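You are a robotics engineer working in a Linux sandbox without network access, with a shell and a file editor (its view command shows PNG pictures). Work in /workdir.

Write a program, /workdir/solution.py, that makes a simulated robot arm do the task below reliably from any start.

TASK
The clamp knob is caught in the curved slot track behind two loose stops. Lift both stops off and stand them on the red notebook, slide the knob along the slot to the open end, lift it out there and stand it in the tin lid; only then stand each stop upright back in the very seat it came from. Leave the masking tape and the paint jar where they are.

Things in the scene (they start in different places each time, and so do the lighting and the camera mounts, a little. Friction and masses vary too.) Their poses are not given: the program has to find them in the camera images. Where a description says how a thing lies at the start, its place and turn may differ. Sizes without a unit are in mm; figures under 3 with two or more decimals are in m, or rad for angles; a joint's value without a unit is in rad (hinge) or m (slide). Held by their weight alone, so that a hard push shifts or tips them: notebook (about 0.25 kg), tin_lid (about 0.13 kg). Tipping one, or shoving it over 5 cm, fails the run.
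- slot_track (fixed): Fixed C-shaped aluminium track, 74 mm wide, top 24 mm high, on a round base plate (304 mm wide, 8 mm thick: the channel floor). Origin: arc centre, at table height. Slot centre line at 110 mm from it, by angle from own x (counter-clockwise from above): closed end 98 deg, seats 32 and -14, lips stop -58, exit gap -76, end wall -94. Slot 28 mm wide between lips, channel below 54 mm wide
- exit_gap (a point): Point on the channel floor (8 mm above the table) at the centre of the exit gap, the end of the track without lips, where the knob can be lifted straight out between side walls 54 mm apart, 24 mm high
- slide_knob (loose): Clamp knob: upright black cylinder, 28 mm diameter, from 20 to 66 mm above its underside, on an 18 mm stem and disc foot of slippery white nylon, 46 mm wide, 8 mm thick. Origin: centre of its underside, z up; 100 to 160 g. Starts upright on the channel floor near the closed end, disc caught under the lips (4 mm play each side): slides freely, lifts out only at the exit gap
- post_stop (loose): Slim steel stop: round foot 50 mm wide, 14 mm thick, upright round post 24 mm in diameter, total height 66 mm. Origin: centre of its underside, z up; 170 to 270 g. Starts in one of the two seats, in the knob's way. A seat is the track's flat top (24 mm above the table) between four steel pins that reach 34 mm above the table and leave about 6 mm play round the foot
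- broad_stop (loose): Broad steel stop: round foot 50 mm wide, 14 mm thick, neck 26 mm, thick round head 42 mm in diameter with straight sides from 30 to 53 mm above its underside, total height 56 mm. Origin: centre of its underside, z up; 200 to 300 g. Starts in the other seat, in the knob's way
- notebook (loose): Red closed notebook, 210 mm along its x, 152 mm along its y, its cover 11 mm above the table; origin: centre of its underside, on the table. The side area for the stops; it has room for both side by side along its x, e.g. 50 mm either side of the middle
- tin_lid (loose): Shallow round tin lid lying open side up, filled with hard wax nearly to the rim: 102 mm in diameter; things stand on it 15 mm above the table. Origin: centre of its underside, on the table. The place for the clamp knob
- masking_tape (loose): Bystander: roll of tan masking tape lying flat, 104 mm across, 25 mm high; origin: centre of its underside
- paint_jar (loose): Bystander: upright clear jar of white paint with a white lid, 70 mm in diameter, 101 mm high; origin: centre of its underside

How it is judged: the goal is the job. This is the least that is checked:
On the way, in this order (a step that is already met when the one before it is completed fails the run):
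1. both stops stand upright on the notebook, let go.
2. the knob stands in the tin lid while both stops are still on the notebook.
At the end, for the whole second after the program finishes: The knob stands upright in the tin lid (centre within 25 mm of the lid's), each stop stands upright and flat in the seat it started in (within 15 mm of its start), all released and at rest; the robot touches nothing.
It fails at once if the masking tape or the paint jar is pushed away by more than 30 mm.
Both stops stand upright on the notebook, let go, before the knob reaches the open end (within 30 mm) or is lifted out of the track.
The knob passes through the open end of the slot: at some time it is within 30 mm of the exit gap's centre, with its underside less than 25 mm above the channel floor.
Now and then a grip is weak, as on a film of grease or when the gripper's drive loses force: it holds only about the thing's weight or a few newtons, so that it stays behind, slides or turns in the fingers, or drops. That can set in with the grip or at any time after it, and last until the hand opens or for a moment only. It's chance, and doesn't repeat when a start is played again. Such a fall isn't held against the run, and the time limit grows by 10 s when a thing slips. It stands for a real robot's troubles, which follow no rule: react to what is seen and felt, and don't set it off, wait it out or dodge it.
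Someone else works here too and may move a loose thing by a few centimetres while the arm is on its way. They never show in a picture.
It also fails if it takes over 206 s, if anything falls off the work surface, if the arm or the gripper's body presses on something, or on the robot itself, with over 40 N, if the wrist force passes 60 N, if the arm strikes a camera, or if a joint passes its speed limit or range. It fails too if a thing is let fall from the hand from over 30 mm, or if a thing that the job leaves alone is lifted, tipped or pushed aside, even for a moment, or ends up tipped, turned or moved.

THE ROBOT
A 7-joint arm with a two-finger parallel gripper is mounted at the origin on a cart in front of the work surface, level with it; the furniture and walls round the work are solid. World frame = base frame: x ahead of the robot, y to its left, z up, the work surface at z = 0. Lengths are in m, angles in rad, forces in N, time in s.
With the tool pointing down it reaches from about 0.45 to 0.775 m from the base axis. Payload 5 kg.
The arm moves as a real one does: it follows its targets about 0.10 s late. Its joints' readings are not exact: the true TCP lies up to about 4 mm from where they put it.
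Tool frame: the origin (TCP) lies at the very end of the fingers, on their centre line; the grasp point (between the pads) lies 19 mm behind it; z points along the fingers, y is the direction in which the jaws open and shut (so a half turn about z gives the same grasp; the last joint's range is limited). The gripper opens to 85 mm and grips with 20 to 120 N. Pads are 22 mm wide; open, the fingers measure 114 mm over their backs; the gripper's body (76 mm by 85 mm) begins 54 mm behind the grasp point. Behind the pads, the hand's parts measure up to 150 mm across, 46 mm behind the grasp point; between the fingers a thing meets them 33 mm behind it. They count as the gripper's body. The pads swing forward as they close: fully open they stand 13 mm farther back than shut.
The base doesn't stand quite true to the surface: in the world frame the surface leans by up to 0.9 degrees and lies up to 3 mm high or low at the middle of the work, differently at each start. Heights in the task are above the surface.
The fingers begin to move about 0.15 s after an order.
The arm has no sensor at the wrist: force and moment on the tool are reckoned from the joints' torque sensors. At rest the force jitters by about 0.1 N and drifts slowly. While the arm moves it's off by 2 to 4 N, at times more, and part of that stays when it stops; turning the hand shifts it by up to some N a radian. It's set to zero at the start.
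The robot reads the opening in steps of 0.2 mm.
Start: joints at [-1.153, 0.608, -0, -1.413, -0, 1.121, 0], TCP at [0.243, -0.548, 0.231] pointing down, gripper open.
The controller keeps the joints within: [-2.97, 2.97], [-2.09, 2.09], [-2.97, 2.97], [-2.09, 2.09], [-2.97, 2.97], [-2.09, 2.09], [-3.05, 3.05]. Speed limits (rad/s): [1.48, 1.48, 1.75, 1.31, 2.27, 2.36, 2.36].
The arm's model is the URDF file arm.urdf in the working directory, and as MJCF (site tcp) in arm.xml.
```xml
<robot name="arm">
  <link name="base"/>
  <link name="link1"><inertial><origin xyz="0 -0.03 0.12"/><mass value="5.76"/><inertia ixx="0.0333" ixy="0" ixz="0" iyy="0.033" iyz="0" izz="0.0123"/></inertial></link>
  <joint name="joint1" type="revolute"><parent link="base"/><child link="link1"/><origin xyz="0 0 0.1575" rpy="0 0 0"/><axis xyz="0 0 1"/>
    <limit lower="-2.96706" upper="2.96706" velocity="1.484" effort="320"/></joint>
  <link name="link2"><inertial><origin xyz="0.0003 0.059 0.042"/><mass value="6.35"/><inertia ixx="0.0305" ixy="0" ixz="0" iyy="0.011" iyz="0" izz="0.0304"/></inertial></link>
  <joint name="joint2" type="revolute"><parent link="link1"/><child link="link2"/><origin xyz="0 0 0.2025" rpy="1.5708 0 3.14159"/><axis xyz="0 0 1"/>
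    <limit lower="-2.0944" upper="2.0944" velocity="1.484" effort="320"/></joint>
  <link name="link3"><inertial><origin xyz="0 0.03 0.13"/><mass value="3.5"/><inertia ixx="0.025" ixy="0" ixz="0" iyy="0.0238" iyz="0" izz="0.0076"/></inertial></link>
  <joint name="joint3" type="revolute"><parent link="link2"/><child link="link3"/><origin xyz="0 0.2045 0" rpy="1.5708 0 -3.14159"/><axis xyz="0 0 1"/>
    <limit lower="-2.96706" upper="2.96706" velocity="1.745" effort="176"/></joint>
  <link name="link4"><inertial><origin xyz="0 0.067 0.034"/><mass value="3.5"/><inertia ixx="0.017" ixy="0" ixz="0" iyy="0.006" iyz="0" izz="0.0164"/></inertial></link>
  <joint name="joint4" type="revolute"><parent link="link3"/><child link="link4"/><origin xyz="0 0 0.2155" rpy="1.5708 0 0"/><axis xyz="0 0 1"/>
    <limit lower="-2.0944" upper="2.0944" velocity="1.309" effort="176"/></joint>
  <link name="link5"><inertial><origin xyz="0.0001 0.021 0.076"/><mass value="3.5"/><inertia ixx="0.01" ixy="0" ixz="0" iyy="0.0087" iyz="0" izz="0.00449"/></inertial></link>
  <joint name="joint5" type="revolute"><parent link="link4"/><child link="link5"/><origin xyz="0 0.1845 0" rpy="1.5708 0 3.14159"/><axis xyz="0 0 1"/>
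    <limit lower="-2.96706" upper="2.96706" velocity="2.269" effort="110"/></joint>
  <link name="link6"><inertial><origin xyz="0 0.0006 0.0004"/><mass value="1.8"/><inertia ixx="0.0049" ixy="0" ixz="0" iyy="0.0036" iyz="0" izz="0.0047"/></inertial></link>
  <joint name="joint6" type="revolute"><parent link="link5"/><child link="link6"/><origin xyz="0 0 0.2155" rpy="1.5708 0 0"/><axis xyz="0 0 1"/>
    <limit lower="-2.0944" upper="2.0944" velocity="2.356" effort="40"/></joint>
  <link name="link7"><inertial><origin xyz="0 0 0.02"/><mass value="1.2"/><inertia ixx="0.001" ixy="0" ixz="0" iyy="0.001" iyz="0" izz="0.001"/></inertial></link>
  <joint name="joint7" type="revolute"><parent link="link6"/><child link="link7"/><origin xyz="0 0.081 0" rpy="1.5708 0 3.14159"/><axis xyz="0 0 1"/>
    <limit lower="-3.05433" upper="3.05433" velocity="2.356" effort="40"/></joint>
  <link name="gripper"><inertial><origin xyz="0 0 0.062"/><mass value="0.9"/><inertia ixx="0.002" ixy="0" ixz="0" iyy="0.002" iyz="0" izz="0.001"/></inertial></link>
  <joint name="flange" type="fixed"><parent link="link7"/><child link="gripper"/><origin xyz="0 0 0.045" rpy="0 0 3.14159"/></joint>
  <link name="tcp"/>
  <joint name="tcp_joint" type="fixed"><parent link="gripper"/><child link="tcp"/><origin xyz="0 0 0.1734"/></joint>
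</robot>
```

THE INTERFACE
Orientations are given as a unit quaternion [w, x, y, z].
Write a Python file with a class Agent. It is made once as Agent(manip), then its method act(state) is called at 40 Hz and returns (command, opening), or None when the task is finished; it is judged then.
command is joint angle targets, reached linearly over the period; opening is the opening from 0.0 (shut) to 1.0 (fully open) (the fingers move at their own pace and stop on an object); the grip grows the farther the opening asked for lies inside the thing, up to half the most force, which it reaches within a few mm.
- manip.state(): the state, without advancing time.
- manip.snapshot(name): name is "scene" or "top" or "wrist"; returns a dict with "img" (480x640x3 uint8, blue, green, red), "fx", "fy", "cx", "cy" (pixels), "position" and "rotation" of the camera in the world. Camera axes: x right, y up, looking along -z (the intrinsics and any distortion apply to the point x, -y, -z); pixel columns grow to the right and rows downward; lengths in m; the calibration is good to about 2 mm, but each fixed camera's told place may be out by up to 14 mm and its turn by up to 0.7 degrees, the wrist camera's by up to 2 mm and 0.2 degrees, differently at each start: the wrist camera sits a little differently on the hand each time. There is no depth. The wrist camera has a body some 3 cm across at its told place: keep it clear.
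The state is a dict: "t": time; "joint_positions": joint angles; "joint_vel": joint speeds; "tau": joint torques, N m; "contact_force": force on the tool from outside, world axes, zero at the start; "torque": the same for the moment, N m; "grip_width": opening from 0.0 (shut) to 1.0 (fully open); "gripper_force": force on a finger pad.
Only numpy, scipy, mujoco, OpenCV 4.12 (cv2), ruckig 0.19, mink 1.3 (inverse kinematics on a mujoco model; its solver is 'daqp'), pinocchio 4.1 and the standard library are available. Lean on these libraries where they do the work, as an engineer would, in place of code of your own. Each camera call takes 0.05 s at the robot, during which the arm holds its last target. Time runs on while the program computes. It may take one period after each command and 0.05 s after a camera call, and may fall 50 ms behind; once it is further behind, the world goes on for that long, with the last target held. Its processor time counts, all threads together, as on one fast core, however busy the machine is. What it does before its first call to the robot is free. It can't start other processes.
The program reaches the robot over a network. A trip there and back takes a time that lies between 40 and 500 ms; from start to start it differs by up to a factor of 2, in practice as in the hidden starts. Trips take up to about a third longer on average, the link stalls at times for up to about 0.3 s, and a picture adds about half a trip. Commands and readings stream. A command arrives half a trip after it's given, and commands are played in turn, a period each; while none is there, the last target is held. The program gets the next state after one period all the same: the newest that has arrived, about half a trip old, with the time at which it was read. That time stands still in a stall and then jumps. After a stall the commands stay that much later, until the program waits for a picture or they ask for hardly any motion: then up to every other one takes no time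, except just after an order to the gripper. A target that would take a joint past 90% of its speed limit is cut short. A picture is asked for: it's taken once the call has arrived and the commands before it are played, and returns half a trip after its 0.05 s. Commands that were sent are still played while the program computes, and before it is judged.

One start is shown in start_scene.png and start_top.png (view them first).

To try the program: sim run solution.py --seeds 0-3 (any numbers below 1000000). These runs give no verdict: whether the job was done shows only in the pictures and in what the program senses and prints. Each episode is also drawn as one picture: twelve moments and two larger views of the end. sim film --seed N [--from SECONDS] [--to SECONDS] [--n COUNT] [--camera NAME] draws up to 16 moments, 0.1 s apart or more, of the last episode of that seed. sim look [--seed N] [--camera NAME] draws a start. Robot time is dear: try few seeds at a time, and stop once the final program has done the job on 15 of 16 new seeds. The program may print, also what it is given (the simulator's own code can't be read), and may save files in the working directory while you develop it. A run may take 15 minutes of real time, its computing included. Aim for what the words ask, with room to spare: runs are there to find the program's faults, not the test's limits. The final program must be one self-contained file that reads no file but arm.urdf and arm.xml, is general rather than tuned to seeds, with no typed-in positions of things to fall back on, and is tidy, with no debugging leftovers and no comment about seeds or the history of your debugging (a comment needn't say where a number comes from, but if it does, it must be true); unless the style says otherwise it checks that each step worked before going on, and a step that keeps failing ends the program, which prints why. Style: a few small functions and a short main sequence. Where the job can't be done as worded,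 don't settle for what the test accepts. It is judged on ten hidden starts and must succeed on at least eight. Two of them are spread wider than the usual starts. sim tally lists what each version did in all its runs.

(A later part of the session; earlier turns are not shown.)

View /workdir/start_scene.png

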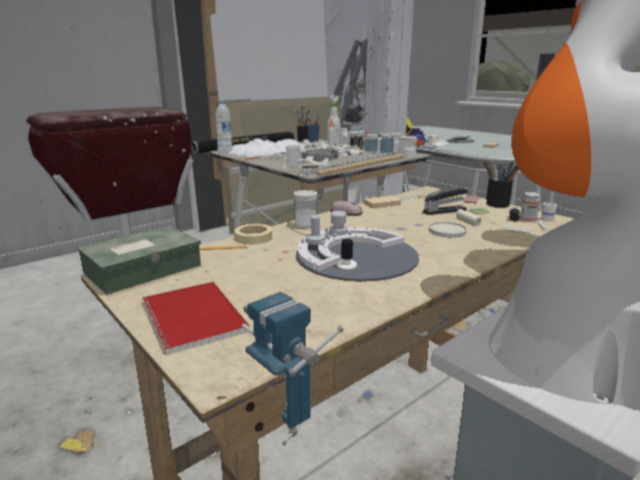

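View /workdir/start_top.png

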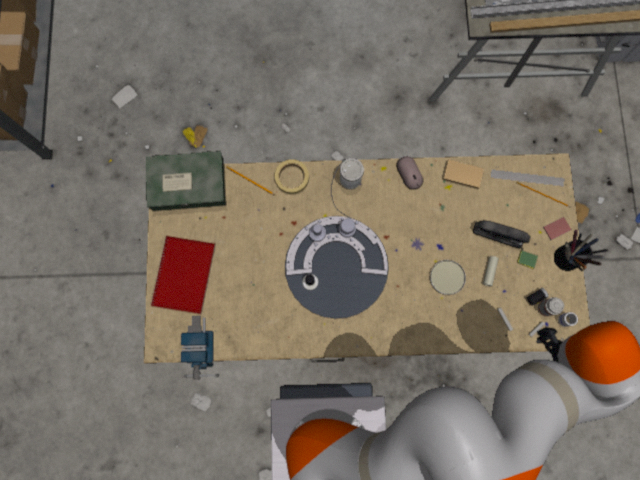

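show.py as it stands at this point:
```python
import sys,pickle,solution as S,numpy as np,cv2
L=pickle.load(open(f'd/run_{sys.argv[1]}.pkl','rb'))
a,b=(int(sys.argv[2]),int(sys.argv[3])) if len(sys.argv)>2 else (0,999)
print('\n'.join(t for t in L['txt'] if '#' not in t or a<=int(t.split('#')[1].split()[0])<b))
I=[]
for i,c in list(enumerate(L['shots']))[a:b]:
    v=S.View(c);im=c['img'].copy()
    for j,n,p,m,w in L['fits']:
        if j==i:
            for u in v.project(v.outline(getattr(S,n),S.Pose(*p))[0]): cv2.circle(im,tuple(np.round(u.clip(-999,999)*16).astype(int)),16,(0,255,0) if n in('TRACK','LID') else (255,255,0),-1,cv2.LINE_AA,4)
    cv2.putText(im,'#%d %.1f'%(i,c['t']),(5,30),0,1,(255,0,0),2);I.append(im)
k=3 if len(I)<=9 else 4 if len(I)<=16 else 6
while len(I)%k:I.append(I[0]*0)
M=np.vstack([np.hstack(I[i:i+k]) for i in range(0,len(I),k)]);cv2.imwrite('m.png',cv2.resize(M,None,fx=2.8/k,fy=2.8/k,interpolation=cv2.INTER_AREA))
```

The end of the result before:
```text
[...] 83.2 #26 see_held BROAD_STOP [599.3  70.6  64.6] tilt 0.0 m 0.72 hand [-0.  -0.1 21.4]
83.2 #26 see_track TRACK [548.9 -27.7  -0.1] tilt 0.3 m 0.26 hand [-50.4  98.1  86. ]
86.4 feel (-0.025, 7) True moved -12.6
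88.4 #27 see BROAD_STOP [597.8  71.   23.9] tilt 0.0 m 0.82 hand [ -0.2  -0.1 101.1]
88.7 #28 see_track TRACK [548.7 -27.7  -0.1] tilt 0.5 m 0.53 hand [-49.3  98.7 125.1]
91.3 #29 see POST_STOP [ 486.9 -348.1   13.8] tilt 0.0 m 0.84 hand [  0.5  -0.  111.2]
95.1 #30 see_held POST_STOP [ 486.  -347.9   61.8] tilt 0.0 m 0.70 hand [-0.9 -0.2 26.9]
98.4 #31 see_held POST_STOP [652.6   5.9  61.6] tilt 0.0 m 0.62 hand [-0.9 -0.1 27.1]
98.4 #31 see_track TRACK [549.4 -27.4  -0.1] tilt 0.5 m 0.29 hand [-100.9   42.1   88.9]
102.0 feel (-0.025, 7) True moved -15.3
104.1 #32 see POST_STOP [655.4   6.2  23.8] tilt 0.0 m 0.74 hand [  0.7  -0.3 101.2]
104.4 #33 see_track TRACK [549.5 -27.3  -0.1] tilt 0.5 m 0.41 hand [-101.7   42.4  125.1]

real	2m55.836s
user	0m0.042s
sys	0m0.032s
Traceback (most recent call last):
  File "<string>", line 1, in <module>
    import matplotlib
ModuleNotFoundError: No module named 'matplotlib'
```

View /workdir/pics/film_5_1.png

```bash
cd /workdir; cat > tr.py <<'E'
import sys,pickle,numpy as np
np.set_printoptions(precision=1,suppress=True,linewidth=170,threshold=99999)
T=np.array(pickle.load(open(f'd/run_{sys.argv[1]}.pkl','rb'))['tr']);T[:,1:7]*=1e3
if len(sys.argv)>2:
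    a,b,k=map(float,sys.argv[2:5]);print(T[(T[:,0]>a)&(T[:,0]<b)][::int(k),:13])
else:
    F=np.linalg.norm(T[:,7:10],axis=1)
    for t in range(0,int(T[-1,0]),3):
        m=(T[:,0]>=t)&(T[:,0]<t+3)
        if m.any() and F[m].max()>12: print(T[m][F[m].argmax(),:13])
E
python3 tr.py 1; python3 tr.py 1 17.4 18.6 2; python3 tr.py 1 40.5 52.5 10; python3 show.py 1 13 22 >/dev/null
```

View /workdir/m.png

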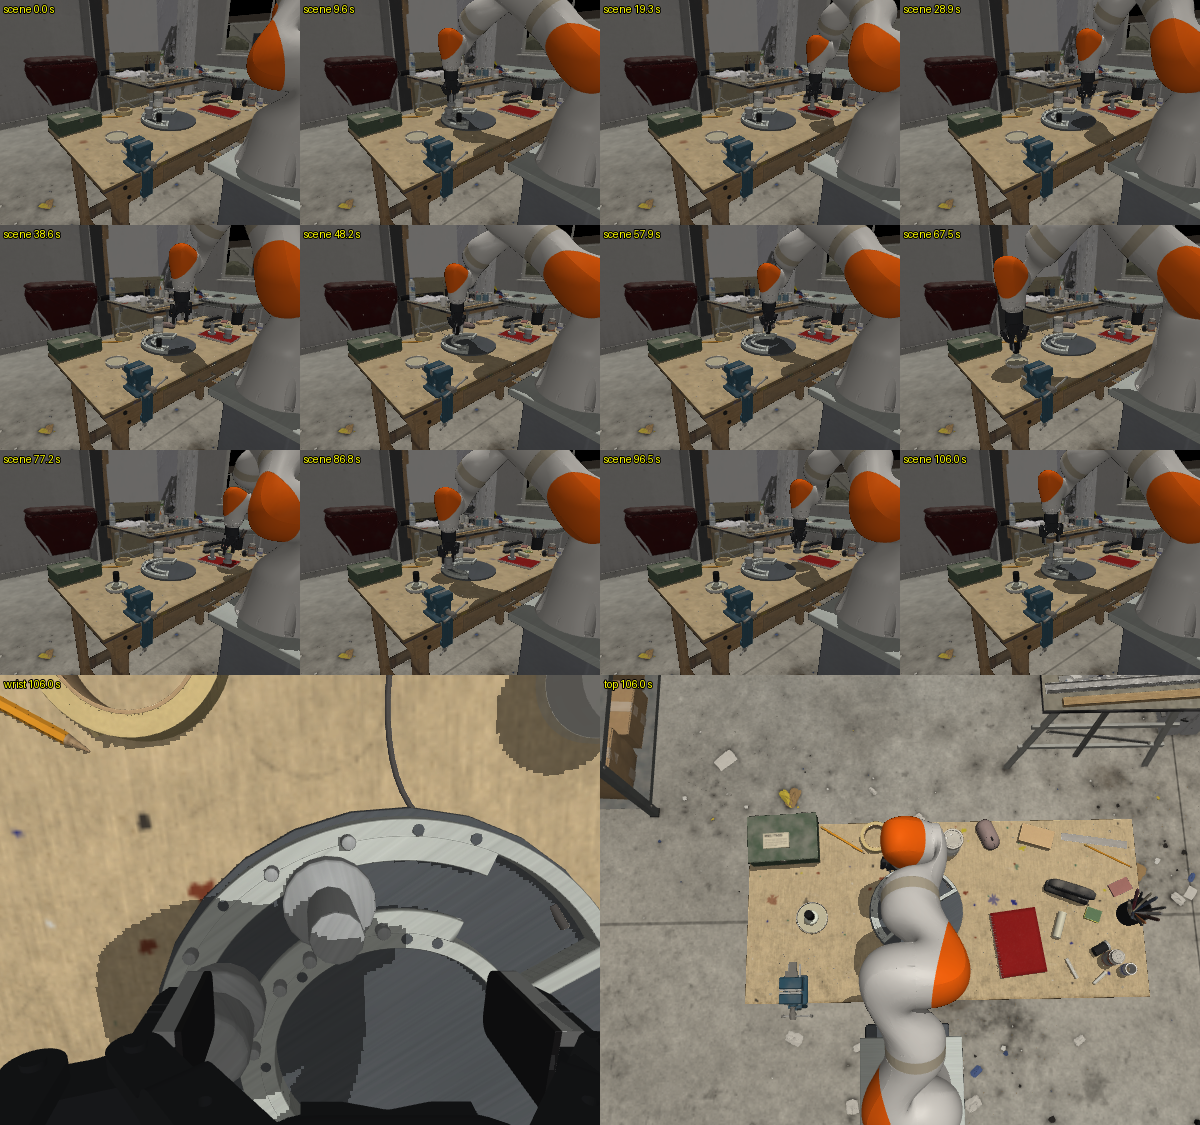

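```text
[  18.   486.5 -348.5   37.4  486.6 -348.4   37.2   -4.    11.7   28.2   22.5   61.5   58.5]
[  18.1  486.5 -348.5   37.4  486.6 -348.5   37.1   -7.7   14.4   43.6   22.5   63.1   58.5]
[ 25.8 597.4  70.4  45.2 597.5  70.4  45.4   2.4   6.8  17.4  40.2  59.1  31.2]
[  34.2  386.7 -361.    35.3  386.8 -361.    34.9   -6.7   15.3   52.4   40.    65.6   76.2]
[ 41.8 511.1  75.   41.3 511.1  75.   41.4   3.5   6.1  16.1  26.1  58.3  17.4]
[ 43.8 554.9  82.2  40.7 544.5  82.   41.1   1.    4.9  12.9  26.1  60.3  17.4]
[  51.   628.9 -105.4   39.8  629.5 -105.4   40.3    5.     6.1   11.4   26.1   60.2   17.4]
[  52.1  628.9 -105.4   40.3  629.6 -105.5   40.1   -0.3    5.9   30.7   26.1   62.3   62.4]
[ 69.8 534.5 309.6  48.8 535.  309.9  48.6  -1.9   2.   33.5  26.1  62.4  62.4]
[  78.1  386.9 -360.8   35.1  387.  -360.8   35.2   -2.4    8.8   27.2   40.2   57.9   31.2]
[ 86.5 598.   70.8  45.8 598.5  70.9  45.5  -4.1   4.7  34.2  40.   63.9  76.2]
[  93.8  486.9 -348.1   37.8  487.  -348.2   37.9    2.     5.7   10.5   22.5   58.4   13.5]
[102.  655.4   5.8  48.9 655.6   5.8  48.8  -0.8   5.3  17.6  22.5  60.4  58.5]
[102.1 655.4   5.8  48.9 656.    5.8  48.6  -2.7   5.6  32.1  22.5  61.9  58.5]
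[[  17.4  486.5 -348.5   39.6  486.4 -348.4   41.4    1.7    5.6   -0.7   22.5   58.8   13.5]
 [  17.5  486.5 -348.5   39.2  486.4 -348.4   41.     2.     5.7   -0.4   22.5   58.8   13.5]
 [  17.5  486.5 -348.5   38.8  486.4 -348.4   40.6    2.     5.3   -0.7   22.5   58.8   13.5]
 [  17.6  486.5 -348.5   38.4  486.4 -348.4   40.2    1.7    5.6   -0.6   22.5   58.8   13.5]
 [  17.6  486.5 -348.5   38.   486.4 -348.4   39.8    1.7    5.8   -0.7   22.5   58.8   13.5]
 [  17.7  486.5 -348.5   37.6  486.4 -348.4   39.4    1.6    5.8   -0.9   22.5   58.8   13.5]
 [  17.7  486.5 -348.5   37.2  486.4 -348.4   39.     1.7    6.2   -1.1   22.5   58.8   13.5]
 [  17.8  486.5 -348.5   36.8  486.4 -348.4   38.6    1.6    6.4   -0.8   22.5   58.8   13.5]
 [  17.8  486.5 -348.5   36.4  486.4 -348.4   38.2    1.7    6.5   -0.5   22.5   58.8   13.5]
 [  17.9  486.5 -348.5   36.   486.4 -348.4   37.8    2.2    6.6   -0.3   22.5   58.8   13.5]
 [  17.9  486.5 -348.5   37.4  486.4 -348.4   37.4    1.8    8.4    9.1   22.5   59.7   13.5]
 [  18.   486.5 -348.5   37.4  486.5 -348.4   37.3   -2.4   10.6   22.1   22.5   60.9   58.5]
 [  18.   486.5 -348.5   37.4  486.6 -348.4   37.2   -5.5   12.8   34.3   22.5   62.1   58.5]
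 [  18.1  486.5 -348.5   37.4  486.6 -348.5   37.1   -7.7   14.4   43.6   22.5   63.1   58.5]
 [  18.1  486.5 -348.5   37.4  486.7 -348.5   37.3   -0.2    8.1   13.1   22.5   60.3   58.5]
 [  18.2  486.5 -348.5   37.4  486.6 -348.5   37.4    1.3    6.6    5.9   22.5   59.5   58.5]
 [  18.2  486.5 -348.5   37.4  486.6 -348.5   37.4    2.1    5.4    0.4   23.1   29.7   58.5]
 [  18.3  486.5 -348.5   37.4  486.5 -348.5   37.4    2.     5.6    1.7   29.6    0.    58.5]
 [  18.3  486.5 -348.5   37.4  486.5 -348.5   37.4    2.     5.5    1.8   36.9    0.    58.5]
 [  18.4  486.5 -348.5   37.4  486.5 -348.5   37.4    2.     5.6    1.9   44.5    0.    58.5]
 [  18.4  486.5 -348.5   37.4  486.5 -348.5   37.4    1.9    5.6    1.9   51.8    0.    58.5]
 [  18.5  486.5 -348.5   37.4  486.5 -348.5   37.4    2.     5.5    2.    57.9    0.    58.5]
 [  18.5  486.5 -348.5   37.4  486.5 -348.5   37.4    2.     5.5    1.8   58.5    0.    58.5]
 [  18.6  486.5 -348.5   37.4  486.5 -348.5   37.4    1.9    5.6    1.9   58.5    0.    58.5]]
[[  40.5  511.1   75.    73.3  511.1   75.    97.     2.2    5.6    1.4   72.4    0.    72.4]
 [  40.8  511.1   75.    48.8  511.1   75.    72.     2.1    5.7    0.9   72.4    0.    72.4]
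 [  41.   511.1   75.    41.3  511.    75.    48.2    2.3    5.6    0.4   72.4    0.    72.4]
 [  41.3  511.1   75.    41.3  511.    75.    41.3    2.3    5.3    2.    72.4    0.    17.4]
 [  41.5  511.1   75.    41.3  511.1   75.    41.3    2.3    5.5    2.    71.9    0.    17.4]
 [  41.8  511.1   75.    41.3  511.    75.    41.3    2.2    5.5    2.    35.6    0.    17.4]
 [  42.   511.1   75.    41.3  511.3   75.    41.5    1.4    5.6   10.1   26.1   58.4   17.4]
 [  42.6  511.3   74.5   42.4  511.3   75.1   41.5    1.3    5.6   10.1   26.1   58.4   17.4]
 [  42.9  513.3   75.    42.4  511.2   74.4   42.4    1.     4.9   -1.4   26.1   59.    17.4]
 [  43.1  523.8   78.5   41.8  514.1   75.3   42.4    0.     5.2   -0.9   26.1   59.    17.4]
 [  43.4  534.8   80.8   41.2  524.4   78.6   41.8    0.9    4.9   -1.4   26.1   59.    17.4]
 [  43.6  545.9   82.1   40.7  535.4   80.9   41.2    0.4    4.6    3.6   26.1   59.5   17.4]
 [  43.9  557.1   82.2   40.7  546.8   82.1   41.    -0.2    4.3   12.9   26.1   60.3   17.4]
 [  44.1  568.3   81.1   40.6  557.9   82.2   40.9   -0.5    5.4   10.8   26.1   60.2   17.4]
 [  44.4  579.3   79.    40.6  569.    81.1   40.8   -1.     6.7    7.4   26.1   60.    17.4]
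 [  44.6  590.    75.7   40.5  580.    78.8   40.7    0.9    5.7    4.    26.1   59.8   17.4]
 [  44.9  600.3   71.3   40.4  590.6   75.5   40.6    0.4    4.6    4.9   26.1   59.7   17.4]
 [  45.1  610.2   66.    40.3  600.9   71.1   40.5    0.1    5.4    3.2   26.1   59.6   17.4]
 [  45.4  619.4   59.6   40.2  610.7   65.7   40.4    2.3    6.5    3.4   26.1   59.5   17.4]
 [  45.6  628.    52.4   40.1  619.9   59.3   40.3   -0.2    6.1    2.9   26.1   59.5   17.4]
 [  45.9  635.7   44.3   40.   628.5   52.    40.2   -0.4    6.7    4.8   26.1   59.5   17.4]
 [  46.1  642.6   35.4   40.   636.2   43.9   40.2    0.4    7.4    3.3   26.1   59.5   17.4]
 [  46.4  648.6   25.9   39.9  643.    35.    40.1    0.5    5.9    5.    26.1   59.5   17.4]
 [  46.6  653.5   15.9   39.8  649.    25.5   40.     0.6    6.     3.4   26.1   59.5   17.4]
 [  46.9  657.4    5.4   39.8  653.9   15.4   40.     2.4    7.3    4.2   26.1   59.5   17.4]
 [  47.1  660.3   -5.4   39.8  657.7    4.9   40.     1.4    7.3    4.4   26.1   59.5   17.4]
 [  47.4  662.   -16.5   39.7  660.5   -6.    39.9    0.5    6.7    3.7   26.1   59.5   17.4]
 [  47.6  662.6  -27.7   39.7  662.2  -17.    39.9    2.6    6.9    5.2   26.1   59.6   17.4]
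 [  47.9  662.   -38.9   39.7  662.7  -28.2   39.9    2.8    8.3    5.6   26.1   59.6   17.4]
 [  48.1  660.3  -50.    39.7  662.1  -39.4   39.9    3.1    7.2    6.2   26.1   59.6   17.4]
 [  48.4  657.5  -60.8   39.7  660.4  -50.5   40.     3.4    7.5    6.5   26.1   59.6   17.4]
 [  48.6  653.5  -71.3   39.7  657.5  -61.3   40.     1.6    7.9    6.3   26.1   59.7   17.4]
 [  48.9  648.6  -81.4   39.8  653.6  -71.8   40.1    3.5    7.4    7.9   26.1   59.8   17.4]
 [  49.1  642.6  -90.9   39.8  648.6  -81.8   40.1    3.6    6.6    7.6   26.1   59.8   17.4]
 [  49.4  635.7  -99.7   39.8  642.6  -91.3   40.1    3.8    6.6    6.6   26.1   59.9   17.4]
 [  49.6  631.8 -104.1   39.8  635.7 -100.1   40.2    4.     7.2    9.7   26.1   60.    17.4]
 [  49.9  631.8 -104.1   39.8  632.3 -104.    40.3    4.4    5.5   10.7   26.1   60.1   17.4]
 [  50.5  630.6 -104.6   39.8  632.2 -104.1   40.3    4.2    5.5   11.1   26.1   60.1   17.4]
 [  50.8  628.9 -105.4   39.8  631.  -104.7   40.3    5.1    5.    11.2   26.1   60.1   17.4]
 [  51.   628.9 -105.4   39.8  629.5 -105.4   40.3    5.2    6.3   11.5   26.1   60.2   17.4]
 [  51.3  628.9 -105.4   40.8  629.4 -105.4   40.3    5.1    6.3   11.4   26.1   60.2   17.4]
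 [  51.5  628.9 -105.4   40.5  628.9 -105.4   40.9    3.3    5.6   -1.3   26.1   59.    17.4]
 [  51.8  628.9 -105.4   39.9  628.9 -105.4   40.5    2.9    5.9   -1.2   26.1   59.    17.4]
 [  52.   628.9 -105.4   40.3  629.3 -105.5   40.2    0.7    6.2   19.8   26.1   61.2   62.4]
 [  52.3  628.9 -105.4   40.3  629.  -105.4   40.4    2.3    5.     0.1   29.6    0.    62.4]]
```

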